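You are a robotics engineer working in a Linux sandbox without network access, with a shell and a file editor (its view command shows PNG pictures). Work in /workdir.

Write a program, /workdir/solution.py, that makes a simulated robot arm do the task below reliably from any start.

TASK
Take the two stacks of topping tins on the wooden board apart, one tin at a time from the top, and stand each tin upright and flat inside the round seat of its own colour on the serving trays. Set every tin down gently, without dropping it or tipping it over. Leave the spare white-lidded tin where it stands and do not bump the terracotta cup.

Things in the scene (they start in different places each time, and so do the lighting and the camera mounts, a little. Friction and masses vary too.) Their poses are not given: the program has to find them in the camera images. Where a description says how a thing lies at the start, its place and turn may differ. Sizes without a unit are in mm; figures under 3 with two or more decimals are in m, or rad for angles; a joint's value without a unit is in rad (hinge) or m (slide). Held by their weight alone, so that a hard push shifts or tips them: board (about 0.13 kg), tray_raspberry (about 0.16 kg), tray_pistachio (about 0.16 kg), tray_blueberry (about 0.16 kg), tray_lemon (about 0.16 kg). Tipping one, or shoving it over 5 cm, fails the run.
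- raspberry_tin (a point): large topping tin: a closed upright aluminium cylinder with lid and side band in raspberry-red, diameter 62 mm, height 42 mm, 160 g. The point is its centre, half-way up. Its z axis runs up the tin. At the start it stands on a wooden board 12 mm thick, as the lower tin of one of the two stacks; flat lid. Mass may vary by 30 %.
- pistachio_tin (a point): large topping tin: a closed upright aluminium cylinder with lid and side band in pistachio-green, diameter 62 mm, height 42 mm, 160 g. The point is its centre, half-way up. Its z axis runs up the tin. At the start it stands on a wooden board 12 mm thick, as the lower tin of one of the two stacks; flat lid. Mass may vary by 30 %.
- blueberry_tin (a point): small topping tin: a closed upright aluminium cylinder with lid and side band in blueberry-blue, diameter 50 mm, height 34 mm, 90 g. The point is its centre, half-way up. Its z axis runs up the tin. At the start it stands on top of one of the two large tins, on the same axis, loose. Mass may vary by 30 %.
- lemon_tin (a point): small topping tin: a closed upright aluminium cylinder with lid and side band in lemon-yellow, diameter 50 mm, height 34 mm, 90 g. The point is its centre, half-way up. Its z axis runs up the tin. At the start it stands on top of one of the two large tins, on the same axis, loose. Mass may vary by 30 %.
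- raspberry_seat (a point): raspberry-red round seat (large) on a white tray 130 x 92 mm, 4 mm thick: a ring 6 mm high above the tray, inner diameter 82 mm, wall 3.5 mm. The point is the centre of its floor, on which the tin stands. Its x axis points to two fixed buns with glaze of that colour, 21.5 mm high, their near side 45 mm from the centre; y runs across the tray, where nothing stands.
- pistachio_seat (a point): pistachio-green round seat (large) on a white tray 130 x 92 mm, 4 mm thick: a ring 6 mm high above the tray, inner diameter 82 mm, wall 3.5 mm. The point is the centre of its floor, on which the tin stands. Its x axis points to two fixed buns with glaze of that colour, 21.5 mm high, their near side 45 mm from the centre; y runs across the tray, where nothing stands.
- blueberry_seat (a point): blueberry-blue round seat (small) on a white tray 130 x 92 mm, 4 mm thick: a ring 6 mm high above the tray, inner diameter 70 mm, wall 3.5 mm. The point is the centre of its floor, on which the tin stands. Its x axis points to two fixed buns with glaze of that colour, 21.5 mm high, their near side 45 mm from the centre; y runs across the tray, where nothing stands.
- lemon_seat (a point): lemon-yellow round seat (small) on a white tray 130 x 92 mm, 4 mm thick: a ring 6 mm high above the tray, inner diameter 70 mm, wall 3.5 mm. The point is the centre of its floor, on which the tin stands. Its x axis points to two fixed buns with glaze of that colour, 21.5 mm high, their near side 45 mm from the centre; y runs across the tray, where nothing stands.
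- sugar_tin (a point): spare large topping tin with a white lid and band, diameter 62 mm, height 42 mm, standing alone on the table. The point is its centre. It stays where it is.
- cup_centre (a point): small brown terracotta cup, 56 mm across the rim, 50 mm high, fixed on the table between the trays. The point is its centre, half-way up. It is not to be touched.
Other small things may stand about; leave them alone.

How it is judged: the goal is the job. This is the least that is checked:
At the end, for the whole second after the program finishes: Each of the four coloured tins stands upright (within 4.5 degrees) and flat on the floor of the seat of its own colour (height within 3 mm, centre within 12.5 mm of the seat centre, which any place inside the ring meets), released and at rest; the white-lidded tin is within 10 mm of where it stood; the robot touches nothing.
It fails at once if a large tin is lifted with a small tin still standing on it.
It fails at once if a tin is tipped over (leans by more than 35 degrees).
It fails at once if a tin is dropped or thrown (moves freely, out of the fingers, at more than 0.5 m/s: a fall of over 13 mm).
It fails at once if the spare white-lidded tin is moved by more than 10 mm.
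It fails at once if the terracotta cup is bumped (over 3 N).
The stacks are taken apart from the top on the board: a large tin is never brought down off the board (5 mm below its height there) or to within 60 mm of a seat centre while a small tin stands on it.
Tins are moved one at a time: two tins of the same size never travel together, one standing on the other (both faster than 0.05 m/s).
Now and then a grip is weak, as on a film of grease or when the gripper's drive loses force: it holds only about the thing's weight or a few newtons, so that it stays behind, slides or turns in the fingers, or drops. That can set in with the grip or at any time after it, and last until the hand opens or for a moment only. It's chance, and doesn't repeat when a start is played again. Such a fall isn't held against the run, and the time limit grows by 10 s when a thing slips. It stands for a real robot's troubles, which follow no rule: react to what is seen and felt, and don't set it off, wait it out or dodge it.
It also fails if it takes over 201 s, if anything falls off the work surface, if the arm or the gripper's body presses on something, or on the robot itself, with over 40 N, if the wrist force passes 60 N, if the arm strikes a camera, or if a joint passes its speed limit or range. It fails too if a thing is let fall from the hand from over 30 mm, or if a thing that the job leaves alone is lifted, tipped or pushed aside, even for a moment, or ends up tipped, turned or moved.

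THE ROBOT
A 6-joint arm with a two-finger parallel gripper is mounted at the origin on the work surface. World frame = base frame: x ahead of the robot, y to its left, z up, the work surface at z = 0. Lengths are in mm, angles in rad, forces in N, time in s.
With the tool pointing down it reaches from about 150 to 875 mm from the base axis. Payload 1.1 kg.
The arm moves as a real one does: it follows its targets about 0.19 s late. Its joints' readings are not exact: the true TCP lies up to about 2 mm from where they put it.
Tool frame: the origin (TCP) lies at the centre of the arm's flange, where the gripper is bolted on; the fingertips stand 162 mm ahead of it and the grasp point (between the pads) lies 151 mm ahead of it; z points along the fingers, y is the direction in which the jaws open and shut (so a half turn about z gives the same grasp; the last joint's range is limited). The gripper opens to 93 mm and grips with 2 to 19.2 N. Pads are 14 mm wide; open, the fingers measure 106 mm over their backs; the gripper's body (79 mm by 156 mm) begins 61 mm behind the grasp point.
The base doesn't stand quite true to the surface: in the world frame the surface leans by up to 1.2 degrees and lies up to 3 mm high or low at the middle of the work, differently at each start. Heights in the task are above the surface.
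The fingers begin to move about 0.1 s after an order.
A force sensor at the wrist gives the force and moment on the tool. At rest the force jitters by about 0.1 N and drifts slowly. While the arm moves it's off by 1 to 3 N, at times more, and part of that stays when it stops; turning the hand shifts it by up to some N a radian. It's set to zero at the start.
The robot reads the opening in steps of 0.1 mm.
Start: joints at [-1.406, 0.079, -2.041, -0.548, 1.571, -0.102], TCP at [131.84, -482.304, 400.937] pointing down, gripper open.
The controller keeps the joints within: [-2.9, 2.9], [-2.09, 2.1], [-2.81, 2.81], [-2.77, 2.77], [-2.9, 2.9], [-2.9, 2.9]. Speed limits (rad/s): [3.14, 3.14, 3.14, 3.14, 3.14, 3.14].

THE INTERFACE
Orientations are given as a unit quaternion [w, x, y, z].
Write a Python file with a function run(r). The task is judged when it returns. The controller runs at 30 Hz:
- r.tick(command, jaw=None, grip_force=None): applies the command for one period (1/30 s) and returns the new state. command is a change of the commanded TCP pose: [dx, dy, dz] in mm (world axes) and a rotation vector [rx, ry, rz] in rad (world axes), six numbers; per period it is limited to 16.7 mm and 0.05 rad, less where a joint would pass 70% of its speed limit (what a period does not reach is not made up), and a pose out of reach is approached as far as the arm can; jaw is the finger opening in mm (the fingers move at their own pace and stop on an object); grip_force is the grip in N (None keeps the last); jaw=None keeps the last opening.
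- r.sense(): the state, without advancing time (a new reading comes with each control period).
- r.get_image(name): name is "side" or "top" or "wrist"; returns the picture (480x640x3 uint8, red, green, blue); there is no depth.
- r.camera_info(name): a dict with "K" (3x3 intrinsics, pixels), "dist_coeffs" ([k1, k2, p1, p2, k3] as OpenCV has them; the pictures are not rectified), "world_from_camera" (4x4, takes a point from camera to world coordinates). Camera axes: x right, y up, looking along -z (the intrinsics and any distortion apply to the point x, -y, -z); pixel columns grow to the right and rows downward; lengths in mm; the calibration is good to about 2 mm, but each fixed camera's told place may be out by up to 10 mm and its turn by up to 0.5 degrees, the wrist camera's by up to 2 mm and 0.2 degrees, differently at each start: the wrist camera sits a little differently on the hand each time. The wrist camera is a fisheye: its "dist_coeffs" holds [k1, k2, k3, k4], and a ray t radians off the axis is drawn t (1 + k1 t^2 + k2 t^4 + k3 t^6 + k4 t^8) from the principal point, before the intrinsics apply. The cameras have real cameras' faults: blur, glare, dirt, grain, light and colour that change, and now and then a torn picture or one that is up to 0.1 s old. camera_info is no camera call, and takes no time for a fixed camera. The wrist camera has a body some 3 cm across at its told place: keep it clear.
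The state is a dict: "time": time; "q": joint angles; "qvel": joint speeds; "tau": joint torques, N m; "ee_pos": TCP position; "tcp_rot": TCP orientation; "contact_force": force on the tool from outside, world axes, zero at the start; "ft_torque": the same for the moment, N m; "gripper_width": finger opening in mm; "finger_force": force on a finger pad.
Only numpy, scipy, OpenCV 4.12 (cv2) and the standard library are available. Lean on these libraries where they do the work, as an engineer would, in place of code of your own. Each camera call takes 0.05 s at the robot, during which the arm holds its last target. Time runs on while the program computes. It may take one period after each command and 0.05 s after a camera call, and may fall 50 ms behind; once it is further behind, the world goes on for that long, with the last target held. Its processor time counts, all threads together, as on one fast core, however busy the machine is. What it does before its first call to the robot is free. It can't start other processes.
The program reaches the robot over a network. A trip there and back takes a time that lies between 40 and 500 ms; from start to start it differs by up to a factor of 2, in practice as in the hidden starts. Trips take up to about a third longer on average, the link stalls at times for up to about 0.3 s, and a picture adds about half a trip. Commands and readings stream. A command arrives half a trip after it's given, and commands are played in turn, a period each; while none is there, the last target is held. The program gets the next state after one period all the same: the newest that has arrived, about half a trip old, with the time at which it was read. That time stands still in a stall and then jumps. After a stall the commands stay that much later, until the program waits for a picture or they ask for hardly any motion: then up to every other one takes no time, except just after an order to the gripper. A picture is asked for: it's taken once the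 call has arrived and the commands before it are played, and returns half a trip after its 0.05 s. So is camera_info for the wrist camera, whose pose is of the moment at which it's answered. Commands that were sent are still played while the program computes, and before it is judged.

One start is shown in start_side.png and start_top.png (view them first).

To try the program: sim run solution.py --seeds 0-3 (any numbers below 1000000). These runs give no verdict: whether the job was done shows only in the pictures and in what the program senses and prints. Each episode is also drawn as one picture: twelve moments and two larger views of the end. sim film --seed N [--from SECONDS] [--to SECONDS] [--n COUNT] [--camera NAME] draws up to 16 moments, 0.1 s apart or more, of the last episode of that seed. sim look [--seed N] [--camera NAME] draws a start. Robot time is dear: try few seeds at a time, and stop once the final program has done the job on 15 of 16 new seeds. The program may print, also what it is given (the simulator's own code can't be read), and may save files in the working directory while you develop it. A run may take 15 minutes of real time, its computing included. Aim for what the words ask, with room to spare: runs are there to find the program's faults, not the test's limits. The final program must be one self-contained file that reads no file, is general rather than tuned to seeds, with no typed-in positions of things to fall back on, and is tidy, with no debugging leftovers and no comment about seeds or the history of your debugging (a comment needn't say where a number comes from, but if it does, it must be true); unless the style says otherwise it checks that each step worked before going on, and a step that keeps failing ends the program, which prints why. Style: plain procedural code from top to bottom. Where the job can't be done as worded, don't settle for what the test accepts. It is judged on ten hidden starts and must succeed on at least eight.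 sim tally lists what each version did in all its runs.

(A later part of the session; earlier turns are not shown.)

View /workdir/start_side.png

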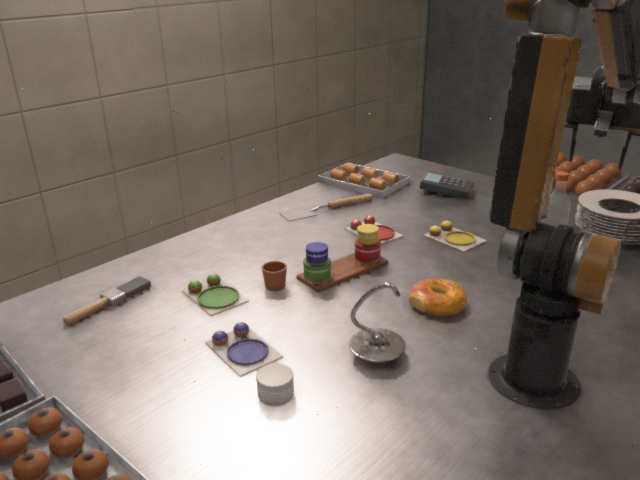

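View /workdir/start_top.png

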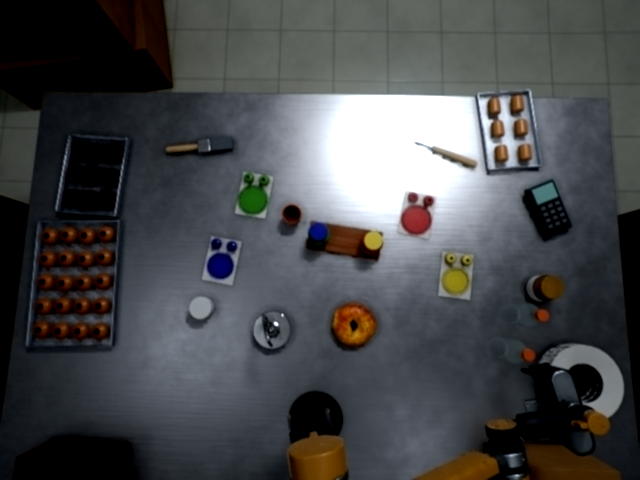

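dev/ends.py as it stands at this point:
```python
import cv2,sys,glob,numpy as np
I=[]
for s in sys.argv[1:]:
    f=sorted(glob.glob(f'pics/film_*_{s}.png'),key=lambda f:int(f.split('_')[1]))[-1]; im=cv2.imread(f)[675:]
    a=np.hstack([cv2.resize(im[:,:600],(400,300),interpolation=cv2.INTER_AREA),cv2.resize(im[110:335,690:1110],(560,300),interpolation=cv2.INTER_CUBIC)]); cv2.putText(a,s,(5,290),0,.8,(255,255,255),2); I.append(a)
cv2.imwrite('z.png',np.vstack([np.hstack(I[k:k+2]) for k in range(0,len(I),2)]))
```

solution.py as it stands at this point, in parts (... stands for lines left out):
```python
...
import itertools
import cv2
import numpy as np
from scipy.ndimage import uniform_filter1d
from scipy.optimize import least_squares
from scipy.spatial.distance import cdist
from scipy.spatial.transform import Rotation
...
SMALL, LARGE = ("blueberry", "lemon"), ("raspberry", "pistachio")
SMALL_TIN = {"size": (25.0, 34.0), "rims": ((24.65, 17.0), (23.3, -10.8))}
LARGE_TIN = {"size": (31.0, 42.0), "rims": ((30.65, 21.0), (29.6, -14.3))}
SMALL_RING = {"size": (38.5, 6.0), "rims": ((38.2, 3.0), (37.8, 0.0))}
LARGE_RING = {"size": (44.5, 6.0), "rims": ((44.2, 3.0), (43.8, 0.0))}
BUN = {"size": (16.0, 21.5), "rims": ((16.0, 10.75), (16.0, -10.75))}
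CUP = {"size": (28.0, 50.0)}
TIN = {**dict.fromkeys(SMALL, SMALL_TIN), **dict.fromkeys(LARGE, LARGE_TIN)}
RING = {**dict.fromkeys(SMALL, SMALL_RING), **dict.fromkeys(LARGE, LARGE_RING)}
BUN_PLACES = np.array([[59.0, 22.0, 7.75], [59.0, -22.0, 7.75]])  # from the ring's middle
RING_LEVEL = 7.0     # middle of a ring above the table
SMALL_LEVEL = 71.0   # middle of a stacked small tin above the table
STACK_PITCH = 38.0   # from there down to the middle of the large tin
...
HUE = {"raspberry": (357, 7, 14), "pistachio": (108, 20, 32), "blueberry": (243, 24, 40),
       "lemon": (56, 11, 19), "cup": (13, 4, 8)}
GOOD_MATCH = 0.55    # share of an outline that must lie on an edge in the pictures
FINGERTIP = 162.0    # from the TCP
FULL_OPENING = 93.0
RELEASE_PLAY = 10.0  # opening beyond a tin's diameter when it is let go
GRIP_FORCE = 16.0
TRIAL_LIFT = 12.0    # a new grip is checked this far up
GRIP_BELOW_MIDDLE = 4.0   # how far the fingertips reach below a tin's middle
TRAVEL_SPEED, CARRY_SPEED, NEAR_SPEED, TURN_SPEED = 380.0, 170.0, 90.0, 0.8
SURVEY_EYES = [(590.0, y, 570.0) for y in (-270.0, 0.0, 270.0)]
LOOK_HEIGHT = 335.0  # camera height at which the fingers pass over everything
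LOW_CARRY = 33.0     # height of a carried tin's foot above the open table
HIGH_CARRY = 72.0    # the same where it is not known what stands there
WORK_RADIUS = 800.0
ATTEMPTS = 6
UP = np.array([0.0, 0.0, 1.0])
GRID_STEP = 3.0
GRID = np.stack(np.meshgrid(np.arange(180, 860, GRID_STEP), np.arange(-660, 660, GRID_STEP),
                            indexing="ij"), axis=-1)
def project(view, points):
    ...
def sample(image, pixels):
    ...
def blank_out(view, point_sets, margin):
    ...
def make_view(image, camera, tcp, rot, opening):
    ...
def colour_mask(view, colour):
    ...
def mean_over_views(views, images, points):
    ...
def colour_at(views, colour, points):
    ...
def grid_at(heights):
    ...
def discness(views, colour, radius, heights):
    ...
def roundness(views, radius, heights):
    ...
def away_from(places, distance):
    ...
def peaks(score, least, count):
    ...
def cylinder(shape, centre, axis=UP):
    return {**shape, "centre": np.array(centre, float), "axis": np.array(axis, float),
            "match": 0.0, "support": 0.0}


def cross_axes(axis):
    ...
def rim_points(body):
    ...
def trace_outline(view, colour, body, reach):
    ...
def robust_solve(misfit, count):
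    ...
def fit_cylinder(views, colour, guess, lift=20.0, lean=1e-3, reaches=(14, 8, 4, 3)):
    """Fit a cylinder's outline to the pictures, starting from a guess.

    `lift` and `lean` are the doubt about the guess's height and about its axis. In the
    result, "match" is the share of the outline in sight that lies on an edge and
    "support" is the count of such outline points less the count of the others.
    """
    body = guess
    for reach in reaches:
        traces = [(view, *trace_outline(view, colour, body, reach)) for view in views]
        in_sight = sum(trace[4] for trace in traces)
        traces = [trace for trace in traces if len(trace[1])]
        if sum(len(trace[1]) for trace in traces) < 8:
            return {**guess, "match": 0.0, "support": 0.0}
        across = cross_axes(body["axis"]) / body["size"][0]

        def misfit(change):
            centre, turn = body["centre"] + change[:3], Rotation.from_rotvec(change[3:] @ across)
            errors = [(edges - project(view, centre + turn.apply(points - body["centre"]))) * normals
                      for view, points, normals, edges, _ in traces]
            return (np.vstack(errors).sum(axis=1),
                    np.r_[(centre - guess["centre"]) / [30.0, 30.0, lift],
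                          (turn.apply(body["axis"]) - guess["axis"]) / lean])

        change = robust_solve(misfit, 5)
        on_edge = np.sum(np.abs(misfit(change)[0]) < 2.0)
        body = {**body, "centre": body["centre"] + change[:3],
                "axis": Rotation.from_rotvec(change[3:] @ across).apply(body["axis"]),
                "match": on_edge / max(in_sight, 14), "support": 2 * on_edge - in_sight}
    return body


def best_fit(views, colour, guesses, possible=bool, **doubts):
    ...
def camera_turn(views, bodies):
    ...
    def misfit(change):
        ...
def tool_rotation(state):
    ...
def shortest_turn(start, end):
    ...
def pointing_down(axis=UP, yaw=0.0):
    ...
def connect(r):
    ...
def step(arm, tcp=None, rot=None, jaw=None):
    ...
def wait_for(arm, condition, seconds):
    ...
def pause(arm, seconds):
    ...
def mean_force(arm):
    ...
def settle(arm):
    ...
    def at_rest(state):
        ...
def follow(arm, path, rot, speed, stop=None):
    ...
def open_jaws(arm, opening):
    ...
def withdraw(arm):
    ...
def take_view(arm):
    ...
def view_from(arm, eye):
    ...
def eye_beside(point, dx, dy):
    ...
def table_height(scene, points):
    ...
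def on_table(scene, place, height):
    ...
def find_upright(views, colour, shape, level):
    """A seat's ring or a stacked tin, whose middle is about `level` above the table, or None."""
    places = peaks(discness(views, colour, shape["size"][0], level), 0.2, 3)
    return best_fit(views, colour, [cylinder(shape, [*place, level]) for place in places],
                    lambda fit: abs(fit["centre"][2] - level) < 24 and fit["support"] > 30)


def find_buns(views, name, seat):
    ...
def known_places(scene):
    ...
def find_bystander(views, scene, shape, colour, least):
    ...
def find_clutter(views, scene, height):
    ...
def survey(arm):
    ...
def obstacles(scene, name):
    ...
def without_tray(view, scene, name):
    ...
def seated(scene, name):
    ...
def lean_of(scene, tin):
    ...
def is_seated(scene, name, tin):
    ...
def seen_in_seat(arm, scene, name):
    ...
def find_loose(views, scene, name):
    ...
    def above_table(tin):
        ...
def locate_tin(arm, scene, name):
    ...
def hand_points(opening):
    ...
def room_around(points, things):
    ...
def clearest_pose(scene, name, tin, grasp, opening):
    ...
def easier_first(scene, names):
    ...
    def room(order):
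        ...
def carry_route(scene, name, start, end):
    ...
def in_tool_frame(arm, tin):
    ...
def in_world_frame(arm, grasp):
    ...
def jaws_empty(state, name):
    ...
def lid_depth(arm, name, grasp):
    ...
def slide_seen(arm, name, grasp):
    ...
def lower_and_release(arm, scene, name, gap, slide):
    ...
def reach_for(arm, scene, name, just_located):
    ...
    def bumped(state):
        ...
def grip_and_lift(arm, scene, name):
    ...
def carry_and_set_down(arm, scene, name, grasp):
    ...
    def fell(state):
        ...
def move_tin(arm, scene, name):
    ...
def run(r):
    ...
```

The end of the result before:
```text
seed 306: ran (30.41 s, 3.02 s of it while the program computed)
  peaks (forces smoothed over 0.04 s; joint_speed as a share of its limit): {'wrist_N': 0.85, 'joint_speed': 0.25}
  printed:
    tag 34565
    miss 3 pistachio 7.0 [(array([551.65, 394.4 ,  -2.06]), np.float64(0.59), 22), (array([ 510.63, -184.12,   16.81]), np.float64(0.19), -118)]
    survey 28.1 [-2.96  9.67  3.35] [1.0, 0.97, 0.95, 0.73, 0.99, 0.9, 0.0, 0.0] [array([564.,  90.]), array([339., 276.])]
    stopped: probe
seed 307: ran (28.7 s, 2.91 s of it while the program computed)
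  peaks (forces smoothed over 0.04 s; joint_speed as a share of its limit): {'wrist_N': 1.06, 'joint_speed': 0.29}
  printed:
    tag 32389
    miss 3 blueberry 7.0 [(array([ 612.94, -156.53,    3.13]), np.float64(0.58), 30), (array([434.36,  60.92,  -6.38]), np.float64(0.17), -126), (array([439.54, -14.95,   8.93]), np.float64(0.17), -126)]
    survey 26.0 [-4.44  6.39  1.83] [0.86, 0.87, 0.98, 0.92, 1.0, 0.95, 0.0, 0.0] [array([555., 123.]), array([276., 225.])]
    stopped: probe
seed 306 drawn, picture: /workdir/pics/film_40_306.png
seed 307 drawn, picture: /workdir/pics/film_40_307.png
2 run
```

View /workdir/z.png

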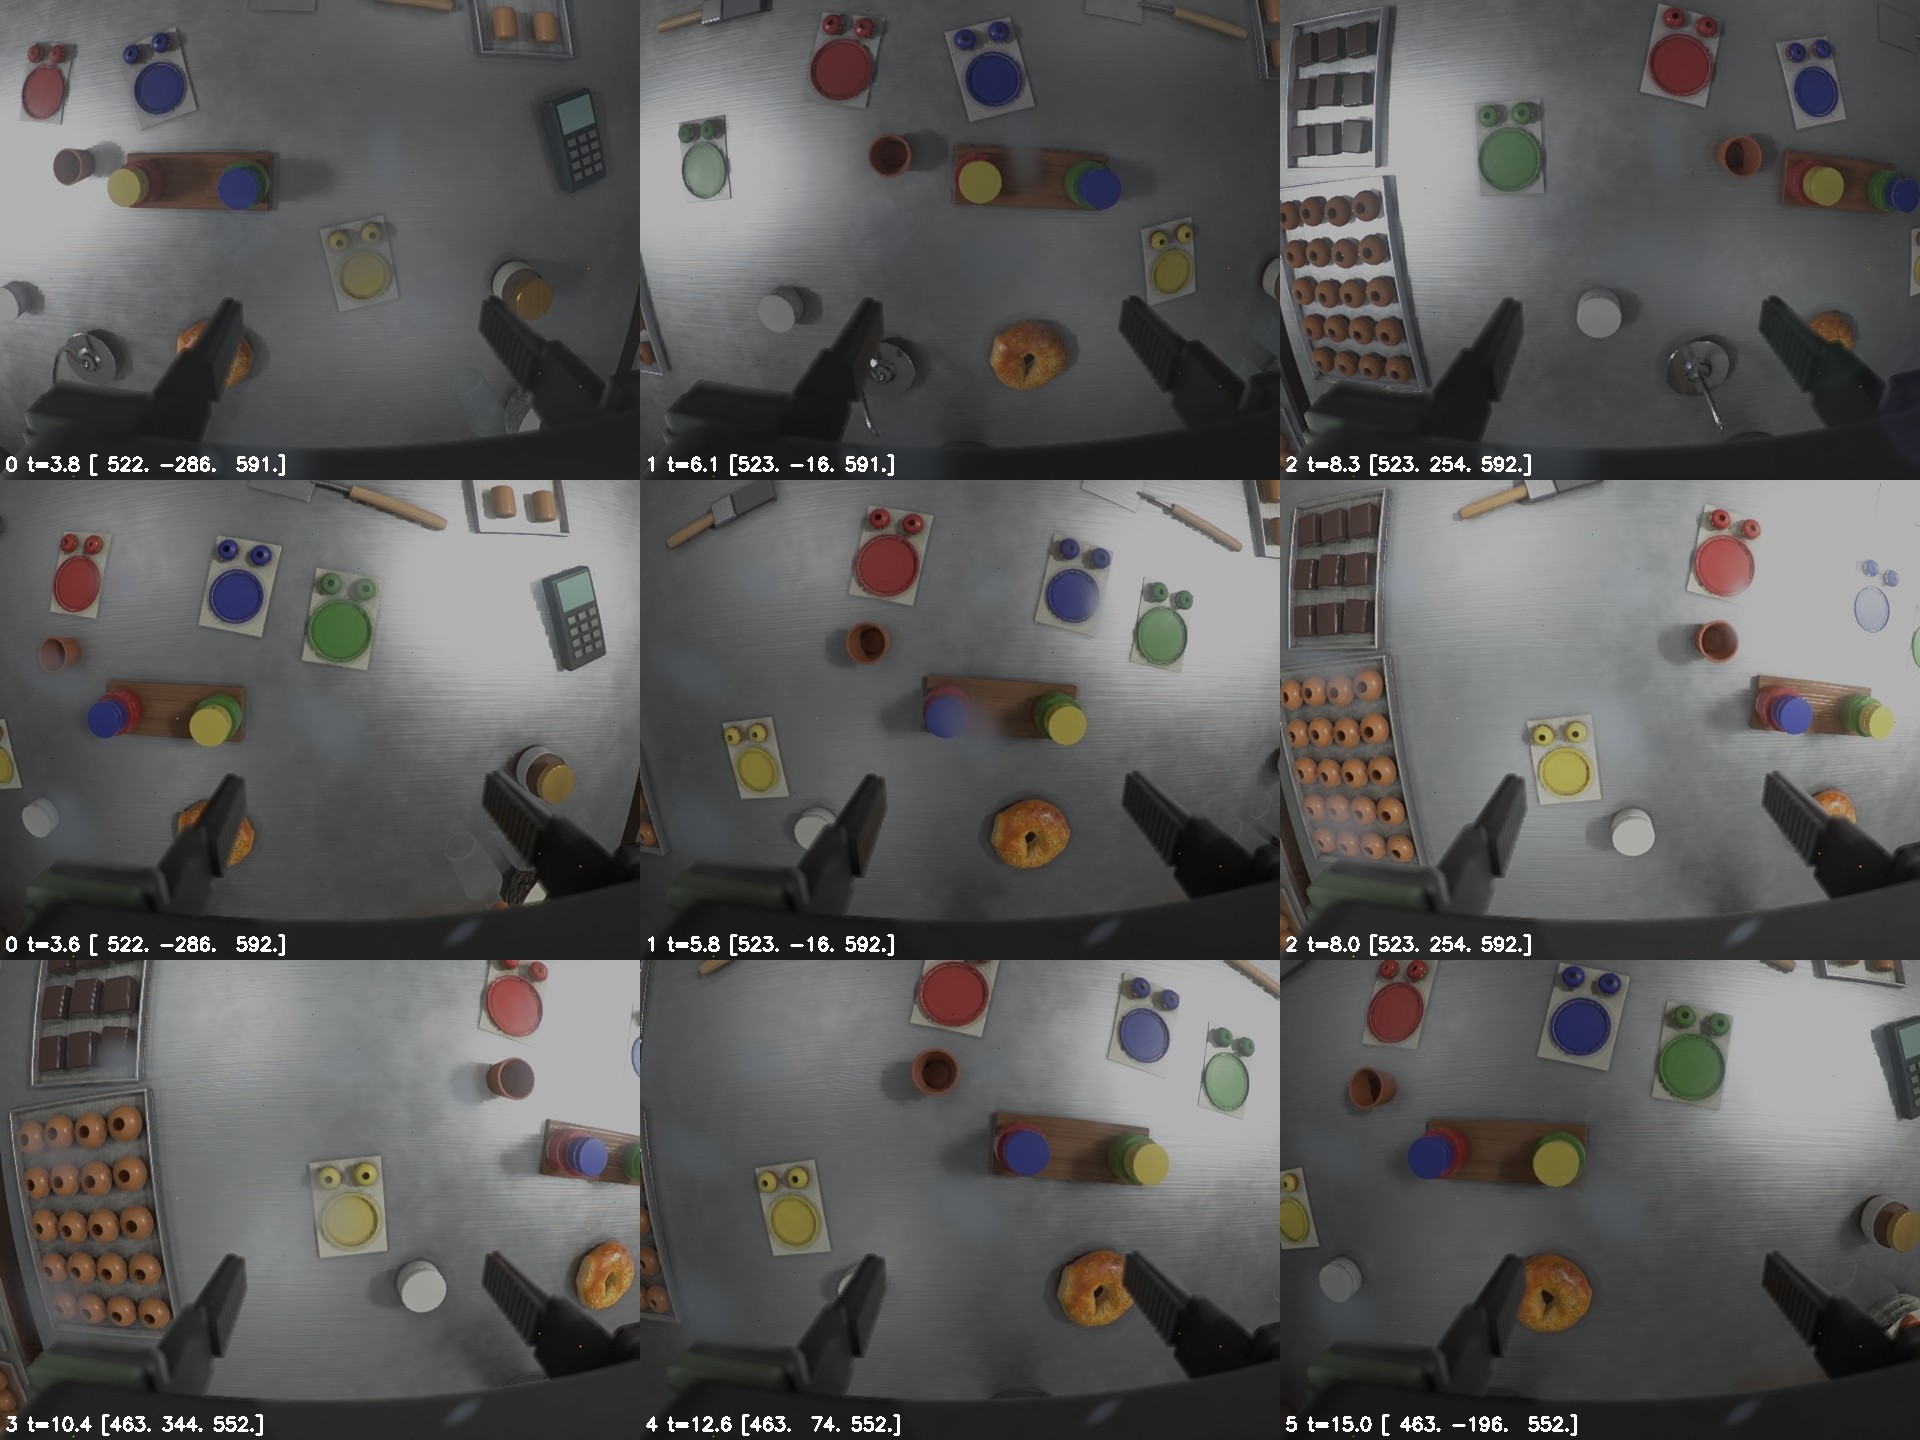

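```bash
cd /workdir; export OMP_NUM_THREADS=1; cp solution.py dev/v2.py; python3 - <<'E'
s=open('solution.py').read()
def rep(a,b):
    global s
    assert s.count(a)==1,a
    s=s.replace(a,b)
rep('''    return best_fit(views, colour, [cylinder(shape, [*place, level]) for place in places],
                    lambda fit: abs(fit["centre"][2] - level) < 24 and fit["support"] > 30)
''','''    fits = [fit_cylinder(views, colour, cylinder(shape, [*place, level])) for place in places]
    # Glare may hide a thing in whole pictures, so many edge points make up for a modest match.
    return max((fit for fit in fits
                if fit["edges"] > 55 and fit["match"] > 0.42 and abs(fit["centre"][2] - level) < 24),
               key=lambda fit: fit["edges"] * fit["match"], default=None)
''')
rep('''"axis": np.array(axis, float),
            "match": 0.0, "support": 0.0}''','''"axis": np.array(axis, float)}''')
rep('''{**guess, "match": 0.0, "support": 0.0}''','''{**guess, "edges": 0, "match": 0.0, "support": 0}''')
rep('''                "match": on_edge / max(in_sight, 14), "support": 2 * on_edge - in_sight}''','''                "edges": on_edge, "match": on_edge / max(in_sight, 14),
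                "support": 2 * on_edge - in_sight}''')
rep('''    result, "match" is the share of the outline in sight that lies on an edge and
    "support" is the count of such outline points less the count of the others.''','''    result, "edges" counts the outline points that lie on an edge, "match" is their share
    of the outline points in sight and "support" is their count less that of the others.''')
open('solution.py','w').write(s)
E
grep -n '"match"\|"support"\|"edges"' solution.py; python3 -m pyflakes solution.py
cat > dev/t12.py <<'E'
exec(open('solution.py').read())
import pickle,glob
for f in sorted(glob.glob('data/l_*')):
    L=pickle.load(open(f,'rb'))['views']
    V=[make_view(v[0],v[1],v[2],Rotation.from_quat(v[3]),v[4]) for v in L[:3]]; out=[]
    for n,sh,lv in [(n,RING[n],7) for n in SMALL+LARGE]+[(n,TIN[n],71) for n in SMALL]:
        b=find_upright(V,n,sh,lv)
        F=[fit_cylinder(V,n,cylinder(sh,[*p,lv])) for p in peaks(discness(V,n,sh['size'][0],lv),.2,3)]
        R=[x for x in F if (not b or np.linalg.norm(x['centre']-b['centre'])>20) and abs(x['centre'][2]-lv)<24 and x['match']>.33]
        out.append((b and '%d/%.2f'%(b['edges'],b['match']) or 'MISS')+''.join(' (%d/%.2f)'%(x['edges'],x['match']) for x in R))
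    print(f[7:12],' | '.join(out))
E
python3 dev/t12.py
```

```text
257:    result, "edges" counts the outline points that lie on an edge, "match" is their share
258:    of the outline points in sight and "support" is their count less that of the others.
266:            return {**guess, "edges": 0, "match": 0.0, "support": 0}
281:                "edges": on_edge, "match": on_edge / max(in_sight, 14),
282:                "support": 2 * on_edge - in_sight}
289:    return max((fit for fit in fits if fit["match"] >= GOOD_MATCH and possible(fit)),
290:               key=lambda fit: fit["support"], default=None)
438:                if fit["edges"] > 55 and fit["match"] > 0.42 and abs(fit["centre"][2] - level) < 24),
439:               key=lambda fit: fit["edges"] * fit["match"], default=None)
597:            if fit["support"] > 50:
778:    if seen and seen["support"] > 20:
28516 128/1.00 | 126/0.98 | 190/0.99 | 192/1.00 | 184/0.96 | 180/0.94
31093 128/1.00 | 137/0.97 | 192/1.00 | 190/0.99 | 148/0.87 | 181/0.94
31209 162/1.00 | 169/0.97 | 117/0.91 (23/0.36) | 180/0.94 | 189/0.98 | 172/0.90
31425 192/1.00 | 151/0.94 | 118/0.92 | 128/1.00 | 189/0.98 | 179/0.93
31555 192/1.00 | 122/0.95 | 115/0.90 | 159/1.00 | 190/0.99 | 187/0.97
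31599 149/0.99 | 182/0.95 | 142/0.90 | 188/0.98 | 176/0.92 | 175/0.91
31713 192/1.00 | 128/1.00 | 192/1.00 | 122/0.95 | 173/0.90 | 151/0.94
32331 192/1.00 | 126/0.98 | 165/1.00 | 118/0.92 | 189/0.98 | 178/0.93
32389 119/0.62 | 131/0.83 (43/0.67) | 186/0.97 | 134/0.91 | 192/1.00 | 190/0.99 (47/0.36) (38/0.59)
32627 192/1.00 | 128/1.00 | 117/0.91 (22/0.34) | 175/0.91 | 192/1.00 | 157/1.00 (39/0.61)
33365 128/1.00 | 183/0.95 | 165/0.96 | 120/0.94 | 183/0.95 | 184/0.96
33542 128/1.00 | 192/1.00 | 187/0.97 | 121/0.95 | 192/1.00 | 185/0.96
34549 167/0.99 | 162/1.00 | 147/0.95 | 127/0.99 | 192/1.00 | 186/0.97 (22/0.71)
34565 192/1.00 | 141/0.97 | 181/0.94 | 78/0.61 | 192/1.00 | 172/0.90
34726 192/1.00 | 139/0.97 | 172/0.93 | 118/0.92 | 191/0.99 | 174/0.91
```

```bash
cd /workdir; md5sum solution.py; sim run solution.py --seeds 400-407 | grep -v drawn; python3 dev/ends.py 400 401 402 403 404 405 406 407
```

View /workdir/z.png

```text
58e81cdd920e402bef6635421379e6f9  solution.py
seed 400: ran (107.41 s, 2.12 s of it while the program computed)
  peaks (forces smoothed over 0.04 s; joint_speed as a share of its limit): {'wrist_N': 9.21, 'joint_speed': 0.27}
  printed:
    blueberry: seen standing in its seat at 42 s
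    lemon: seen standing in its seat at 62 s
    raspberry: seen standing in its seat at 84 s
    pistachio: seen standing in its seat at 106 s
seed 401: ran (99.4 s, 1.6 s of it while the program computed)
  peaks (forces smoothed over 0.04 s; joint_speed as a share of its limit): {'wrist_N': 8.39, 'joint_speed': 0.27}
  printed:
    lemon: seen standing in its seat at 38 s
    blueberry: seen standing in its seat at 60 s
    raspberry: seen standing in its seat at 80 s
    pistachio: seen standing in its seat at 98 s
seed 402: ran (110.62 s, 1.57 s of it while the program computed)
  peaks (forces smoothed over 0.04 s; joint_speed as a share of its limit): {'wrist_N': 11.29, 'joint_speed': 0.28}
  printed:
    lemon: seen standing in its seat at 43 s
    blueberry: seen standing in its seat at 64 s
    raspberry: seen standing in its seat at 85 s
    pistachio: seen standing in its seat at 109 s
seed 403: ran (108.74 s, 2.02 s of it while the program computed)
  peaks (forces smoothed over 0.04 s; joint_speed as a share of its limit): {'wrist_N': 10.1, 'joint_speed': 0.28}
  printed:
    blueberry: seen standing in its seat at 43 s
    lemon: seen standing in its seat at 64 s
    raspberry: seen standing in its seat at 85 s
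    pistachio: seen standing in its seat at 107 s
seed 404: ran (126.88 s, 1.52 s of it while the program computed)
  peaks (forces smoothed over 0.04 s; joint_speed as a share of its limit): {'wrist_N': 13.83, 'joint_speed': 0.26}
  printed:
    blueberry: seen standing in its seat at 56 s
    lemon: seen standing in its seat at 78 s
    raspberry: seen standing in its seat at 101 s
    pistachio: seen standing in its seat at 125 s
seed 405: ran (105.59 s, 1.3 s of it while the program computed)
  peaks (forces smoothed over 0.04 s; joint_speed as a share of its limit): {'wrist_N': 9.32, 'joint_speed': 0.27}
  printed:
    lemon: seen standing in its seat at 40 s
    blueberry: seen standing in its seat at 60 s
    pistachio: seen standing in its seat at 83 s
    raspberry: seen standing in its seat at 104 s
seed 406: ran (108.3 s, 1.66 s of it while the program computed)
  peaks (forces smoothed over 0.04 s; joint_speed as a share of its limit): {'wrist_N': 9.31, 'joint_speed': 0.25}
  printed:
    blueberry: seen standing in its seat at 42 s
    lemon: seen standing in its seat at 61 s
    pistachio: seen standing in its seat at 84 s
    raspberry: seen standing in its seat at 107 s
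seed 407: ran (105.36 s, 1.69 s of it while the program computed)
  peaks (forces smoothed over 0.04 s; joint_speed as a share of its limit): {'wrist_N': 9.35, 'joint_speed': 0.27}
  printed:
    lemon: seen standing in its seat at 41 s
    blueberry: seen standing in its seat at 62 s
    raspberry: seen standing in its seat at 82 s
    pistachio: seen standing in its seat at 104 s
8 run
```

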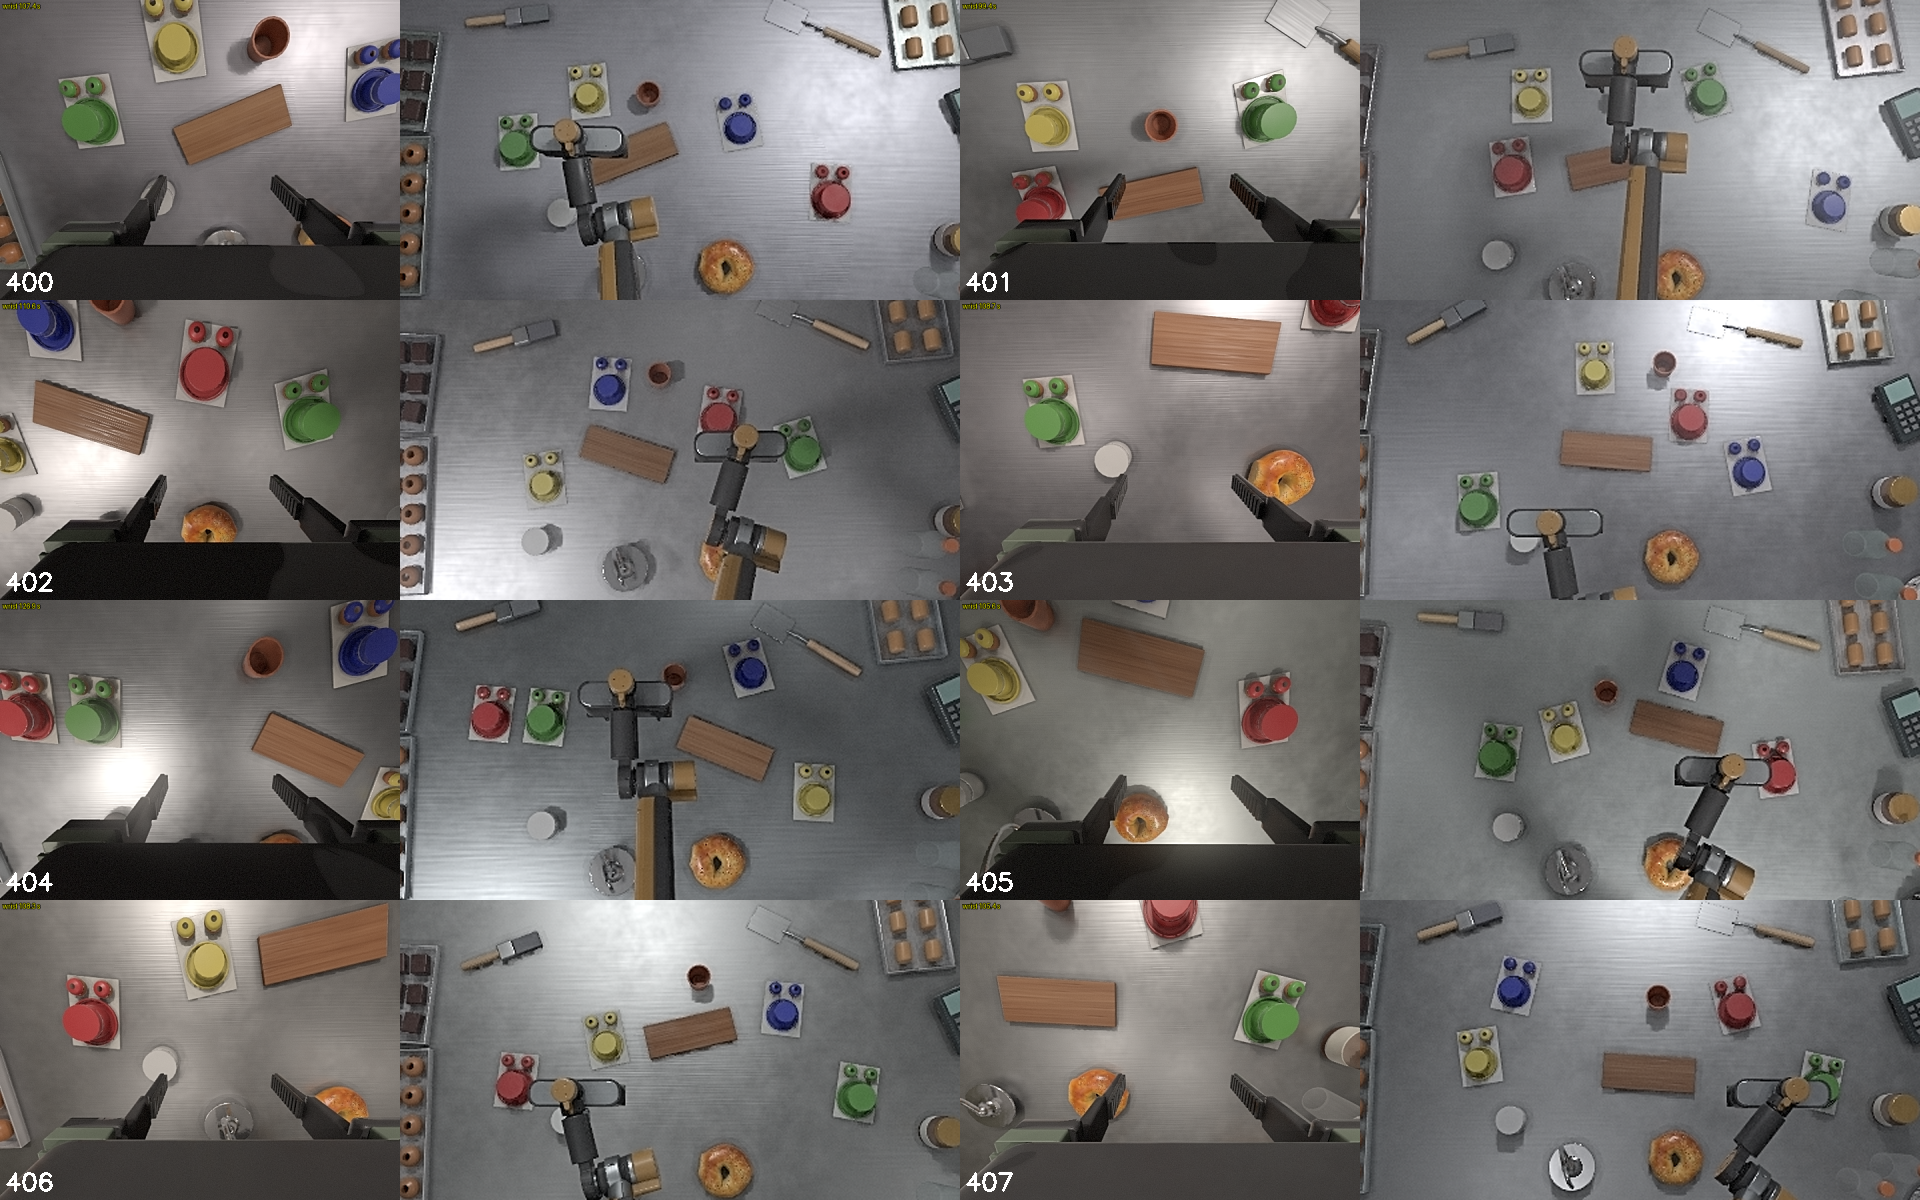

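```bash
cd /workdir; p=$(sim film --seed 404 --from 4 --to 49 --n 16 --camera side | sed 's/picture: //'); cp $p z2.png; sim run solution.py --seeds 408-415 | grep -v drawn; python3 dev/ends.py 408 409 410 411 412 413 414 415; md5sum solution.py; sim tally
```

View /workdir/z.png

View /workdir/z2.png

```text
seed 408: ran (116.28 s, 2.08 s of it while the program computed)
  peaks (forces smoothed over 0.04 s; joint_speed as a share of its limit): {'wrist_N': 11.24, 'joint_speed': 0.25}
  printed:
    blueberry: seen standing in its seat at 45 s
    lemon: seen standing in its seat at 69 s
    raspberry: seen standing in its seat at 93 s
    pistachio: seen standing in its seat at 115 s
seed 409: ran (99.21 s, 1.42 s of it while the program computed)
  peaks (forces smoothed over 0.04 s; joint_speed as a share of its limit): {'wrist_N': 7.83, 'joint_speed': 0.28}
  printed:
    lemon: seen standing in its seat at 38 s
    blueberry: seen standing in its seat at 58 s
    raspberry: seen standing in its seat at 78 s
    pistachio: seen standing in its seat at 98 s
seed 410: ran (107.65 s, 1.88 s of it while the program computed)
  peaks (forces smoothed over 0.04 s; joint_speed as a share of its limit): {'wrist_N': 8.69, 'joint_speed': 0.29}
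  printed:
    lemon: seen standing in its seat at 41 s
    blueberry: seen standing in its seat at 64 s
    raspberry: seen standing in its seat at 84 s
    pistachio: seen standing in its seat at 106 s
seed 411: ran (105.13 s, 1.48 s of it while the program computed)
  peaks (forces smoothed over 0.04 s; joint_speed as a share of its limit): {'wrist_N': 9.62, 'joint_speed': 0.29}
  printed:
    blueberry: seen standing in its seat at 41 s
    lemon: seen standing in its seat at 62 s
    raspberry: seen standing in its seat at 82 s
    pistachio: seen standing in its seat at 104 s
seed 412: ran (110.77 s, 1.55 s of it while the program computed)
  peaks (forces smoothed over 0.04 s; joint_speed as a share of its limit): {'wrist_N': 8.08, 'joint_speed': 0.27}
  printed:
    blueberry: seen standing in its seat at 44 s
    lemon: seen standing in its seat at 65 s
    raspberry: seen standing in its seat at 87 s
    pistachio: seen standing in its seat at 109 s
seed 413: ran (103.42 s, 2.12 s of it while the program computed)
  peaks (forces smoothed over 0.04 s; joint_speed as a share of its limit): {'wrist_N': 8.96, 'joint_speed': 0.28}
  printed:
    blueberry: seen standing in its seat at 40 s
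    lemon: seen standing in its seat at 60 s
    raspberry: seen standing in its seat at 81 s
    pistachio: seen standing in its seat at 102 s
seed 414: ran (123.34 s, 2.32 s of it while the program computed)
  peaks (forces smoothed over 0.04 s; joint_speed as a share of its limit): {'wrist_N': 10.01, 'joint_speed': 0.26}
  printed:
    blueberry: seen standing in its seat at 44 s
    lemon: seen standing in its seat at 67 s
    pistachio: seen standing in its seat at 91 s
    raspberry: looking for the tin again
    raspberry: seen standing in its seat at 121 s
seed 415: ran (118.46 s, 2.27 s of it while the program computed)
  peaks (forces smoothed over 0.04 s; joint_speed as a share of its limit): {'wrist_N': 9.91, 'joint_speed': 0.25}
  printed:
    lemon: seen standing in its seat at 41 s
    blueberry: seen standing in its seat at 63 s
    pistachio: not seen where it was expected
    pistachio: looking for the tin again
    pistachio: seen standing in its seat at 96 s
    raspberry: seen standing in its seat at 117 s
8 run
58e81cdd920e402bef6635421379e6f9  solution.py
versions 1-2: 4 runs
version 3, dev/x.py: 2 runs, on seeds 11,23; peak wrist force 11 N, highest fall 0 mm, largest shift of a thing to be left alone 0 mm
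version 4, dev/x.py: 4 runs, on seeds 100-103; peak wrist force 15 N, highest fall 0 mm, largest shift of a thing to be left alone 0 mm
version 5, dev/xi.py: 4 runs, on seeds 104-107; peak wrist force 12 N, highest fall 62 mm, largest shift of a thing to be left alone 0 mm
version 6, dev/xi.py: 4 runs, on seeds 104-105,107-108; peak wrist force 11 N, highest fall 41 mm, largest shift of a thing to be left alone 0 mm
version 7, solution.py: 8 runs, on seeds 200-207; peak wrist force 11 N, highest fall 0 mm, largest shift of a thing to be left alone 0 mm
version 8, dev/x.py: 1 runs, on seeds 200; peak wrist force 1 N, highest fall 0 mm, largest shift of a thing to be left alone 0 mm
version 9, dev/x.py: 1 runs, on seeds 203; peak wrist force 1 N, highest fall 0 mm, largest shift of a thing to be left alone 0 mm
version 10, dev/xy.py: 1 runs, on seeds 105; peak wrist force 1 N, highest fall 0 mm, largest shift of a thing to be left alone 0 mm
version 11, dev/xy.py: 1 runs, on seeds 105; peak wrist force 10 N, highest fall 0 mm, largest shift of a thing to be left alone 0 mm
version 12, solution.py: 8 runs, on seeds 300-307; peak wrist force 12 N, highest fall 0 mm, largest shift of a thing to be left alone 0 mm
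version 13, dev/x.py: 2 runs, on seeds 306-307; peak wrist force 1 N, highest fall 0 mm, largest shift of a thing to be left alone 0 mm
version 14, solution.py as it stands: 16 runs, on seeds 400-415; peak wrist force 14 N, highest fall 0 mm, largest shift of a thing to be left alone 0 mm
```

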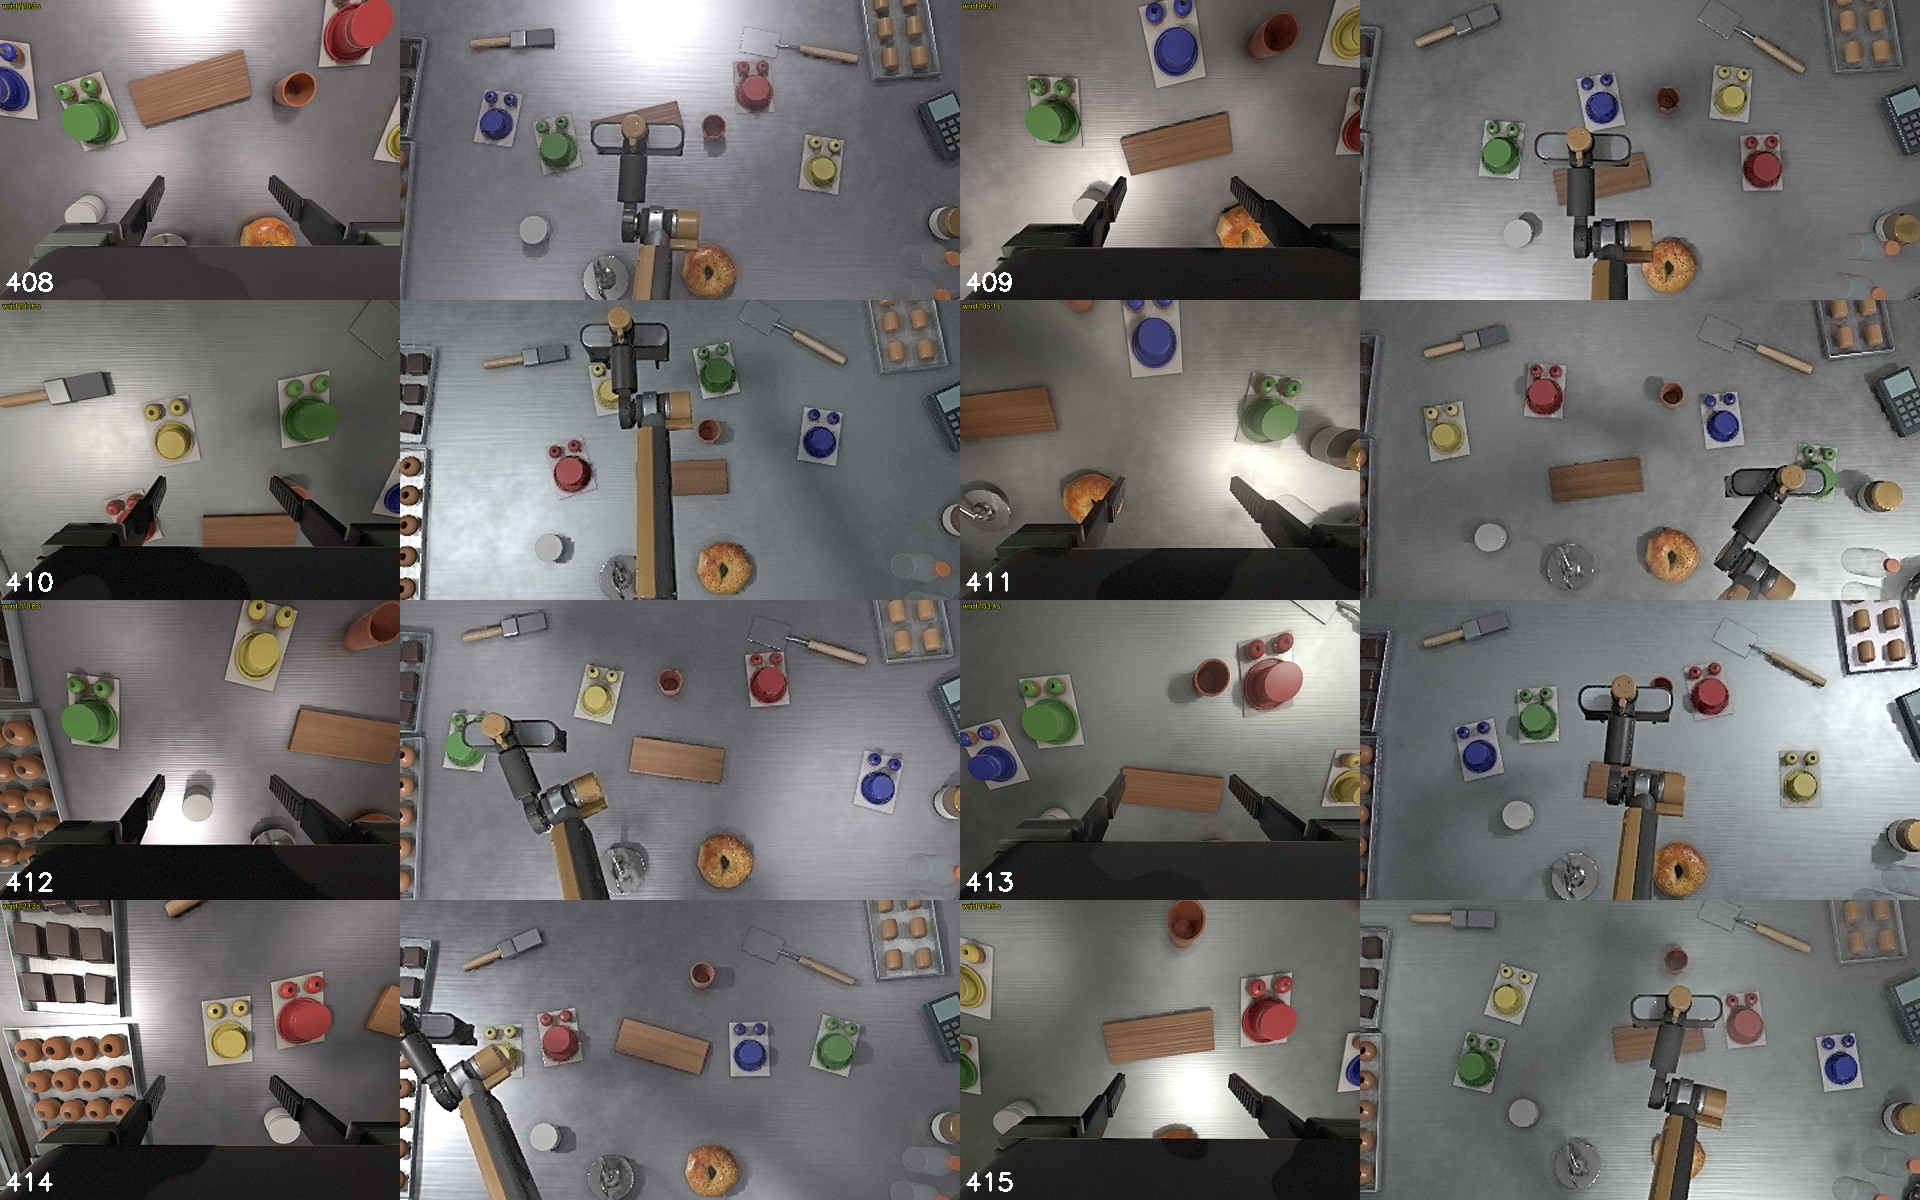

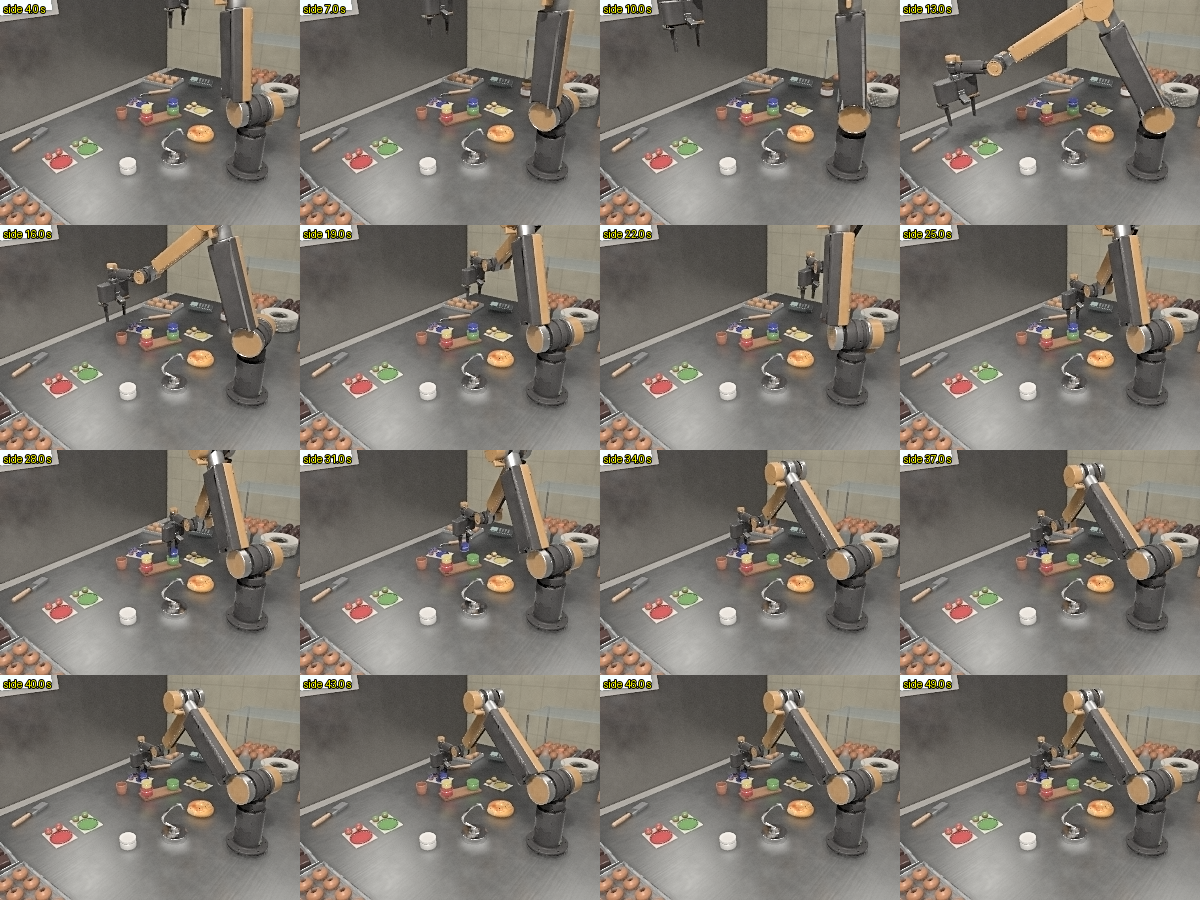

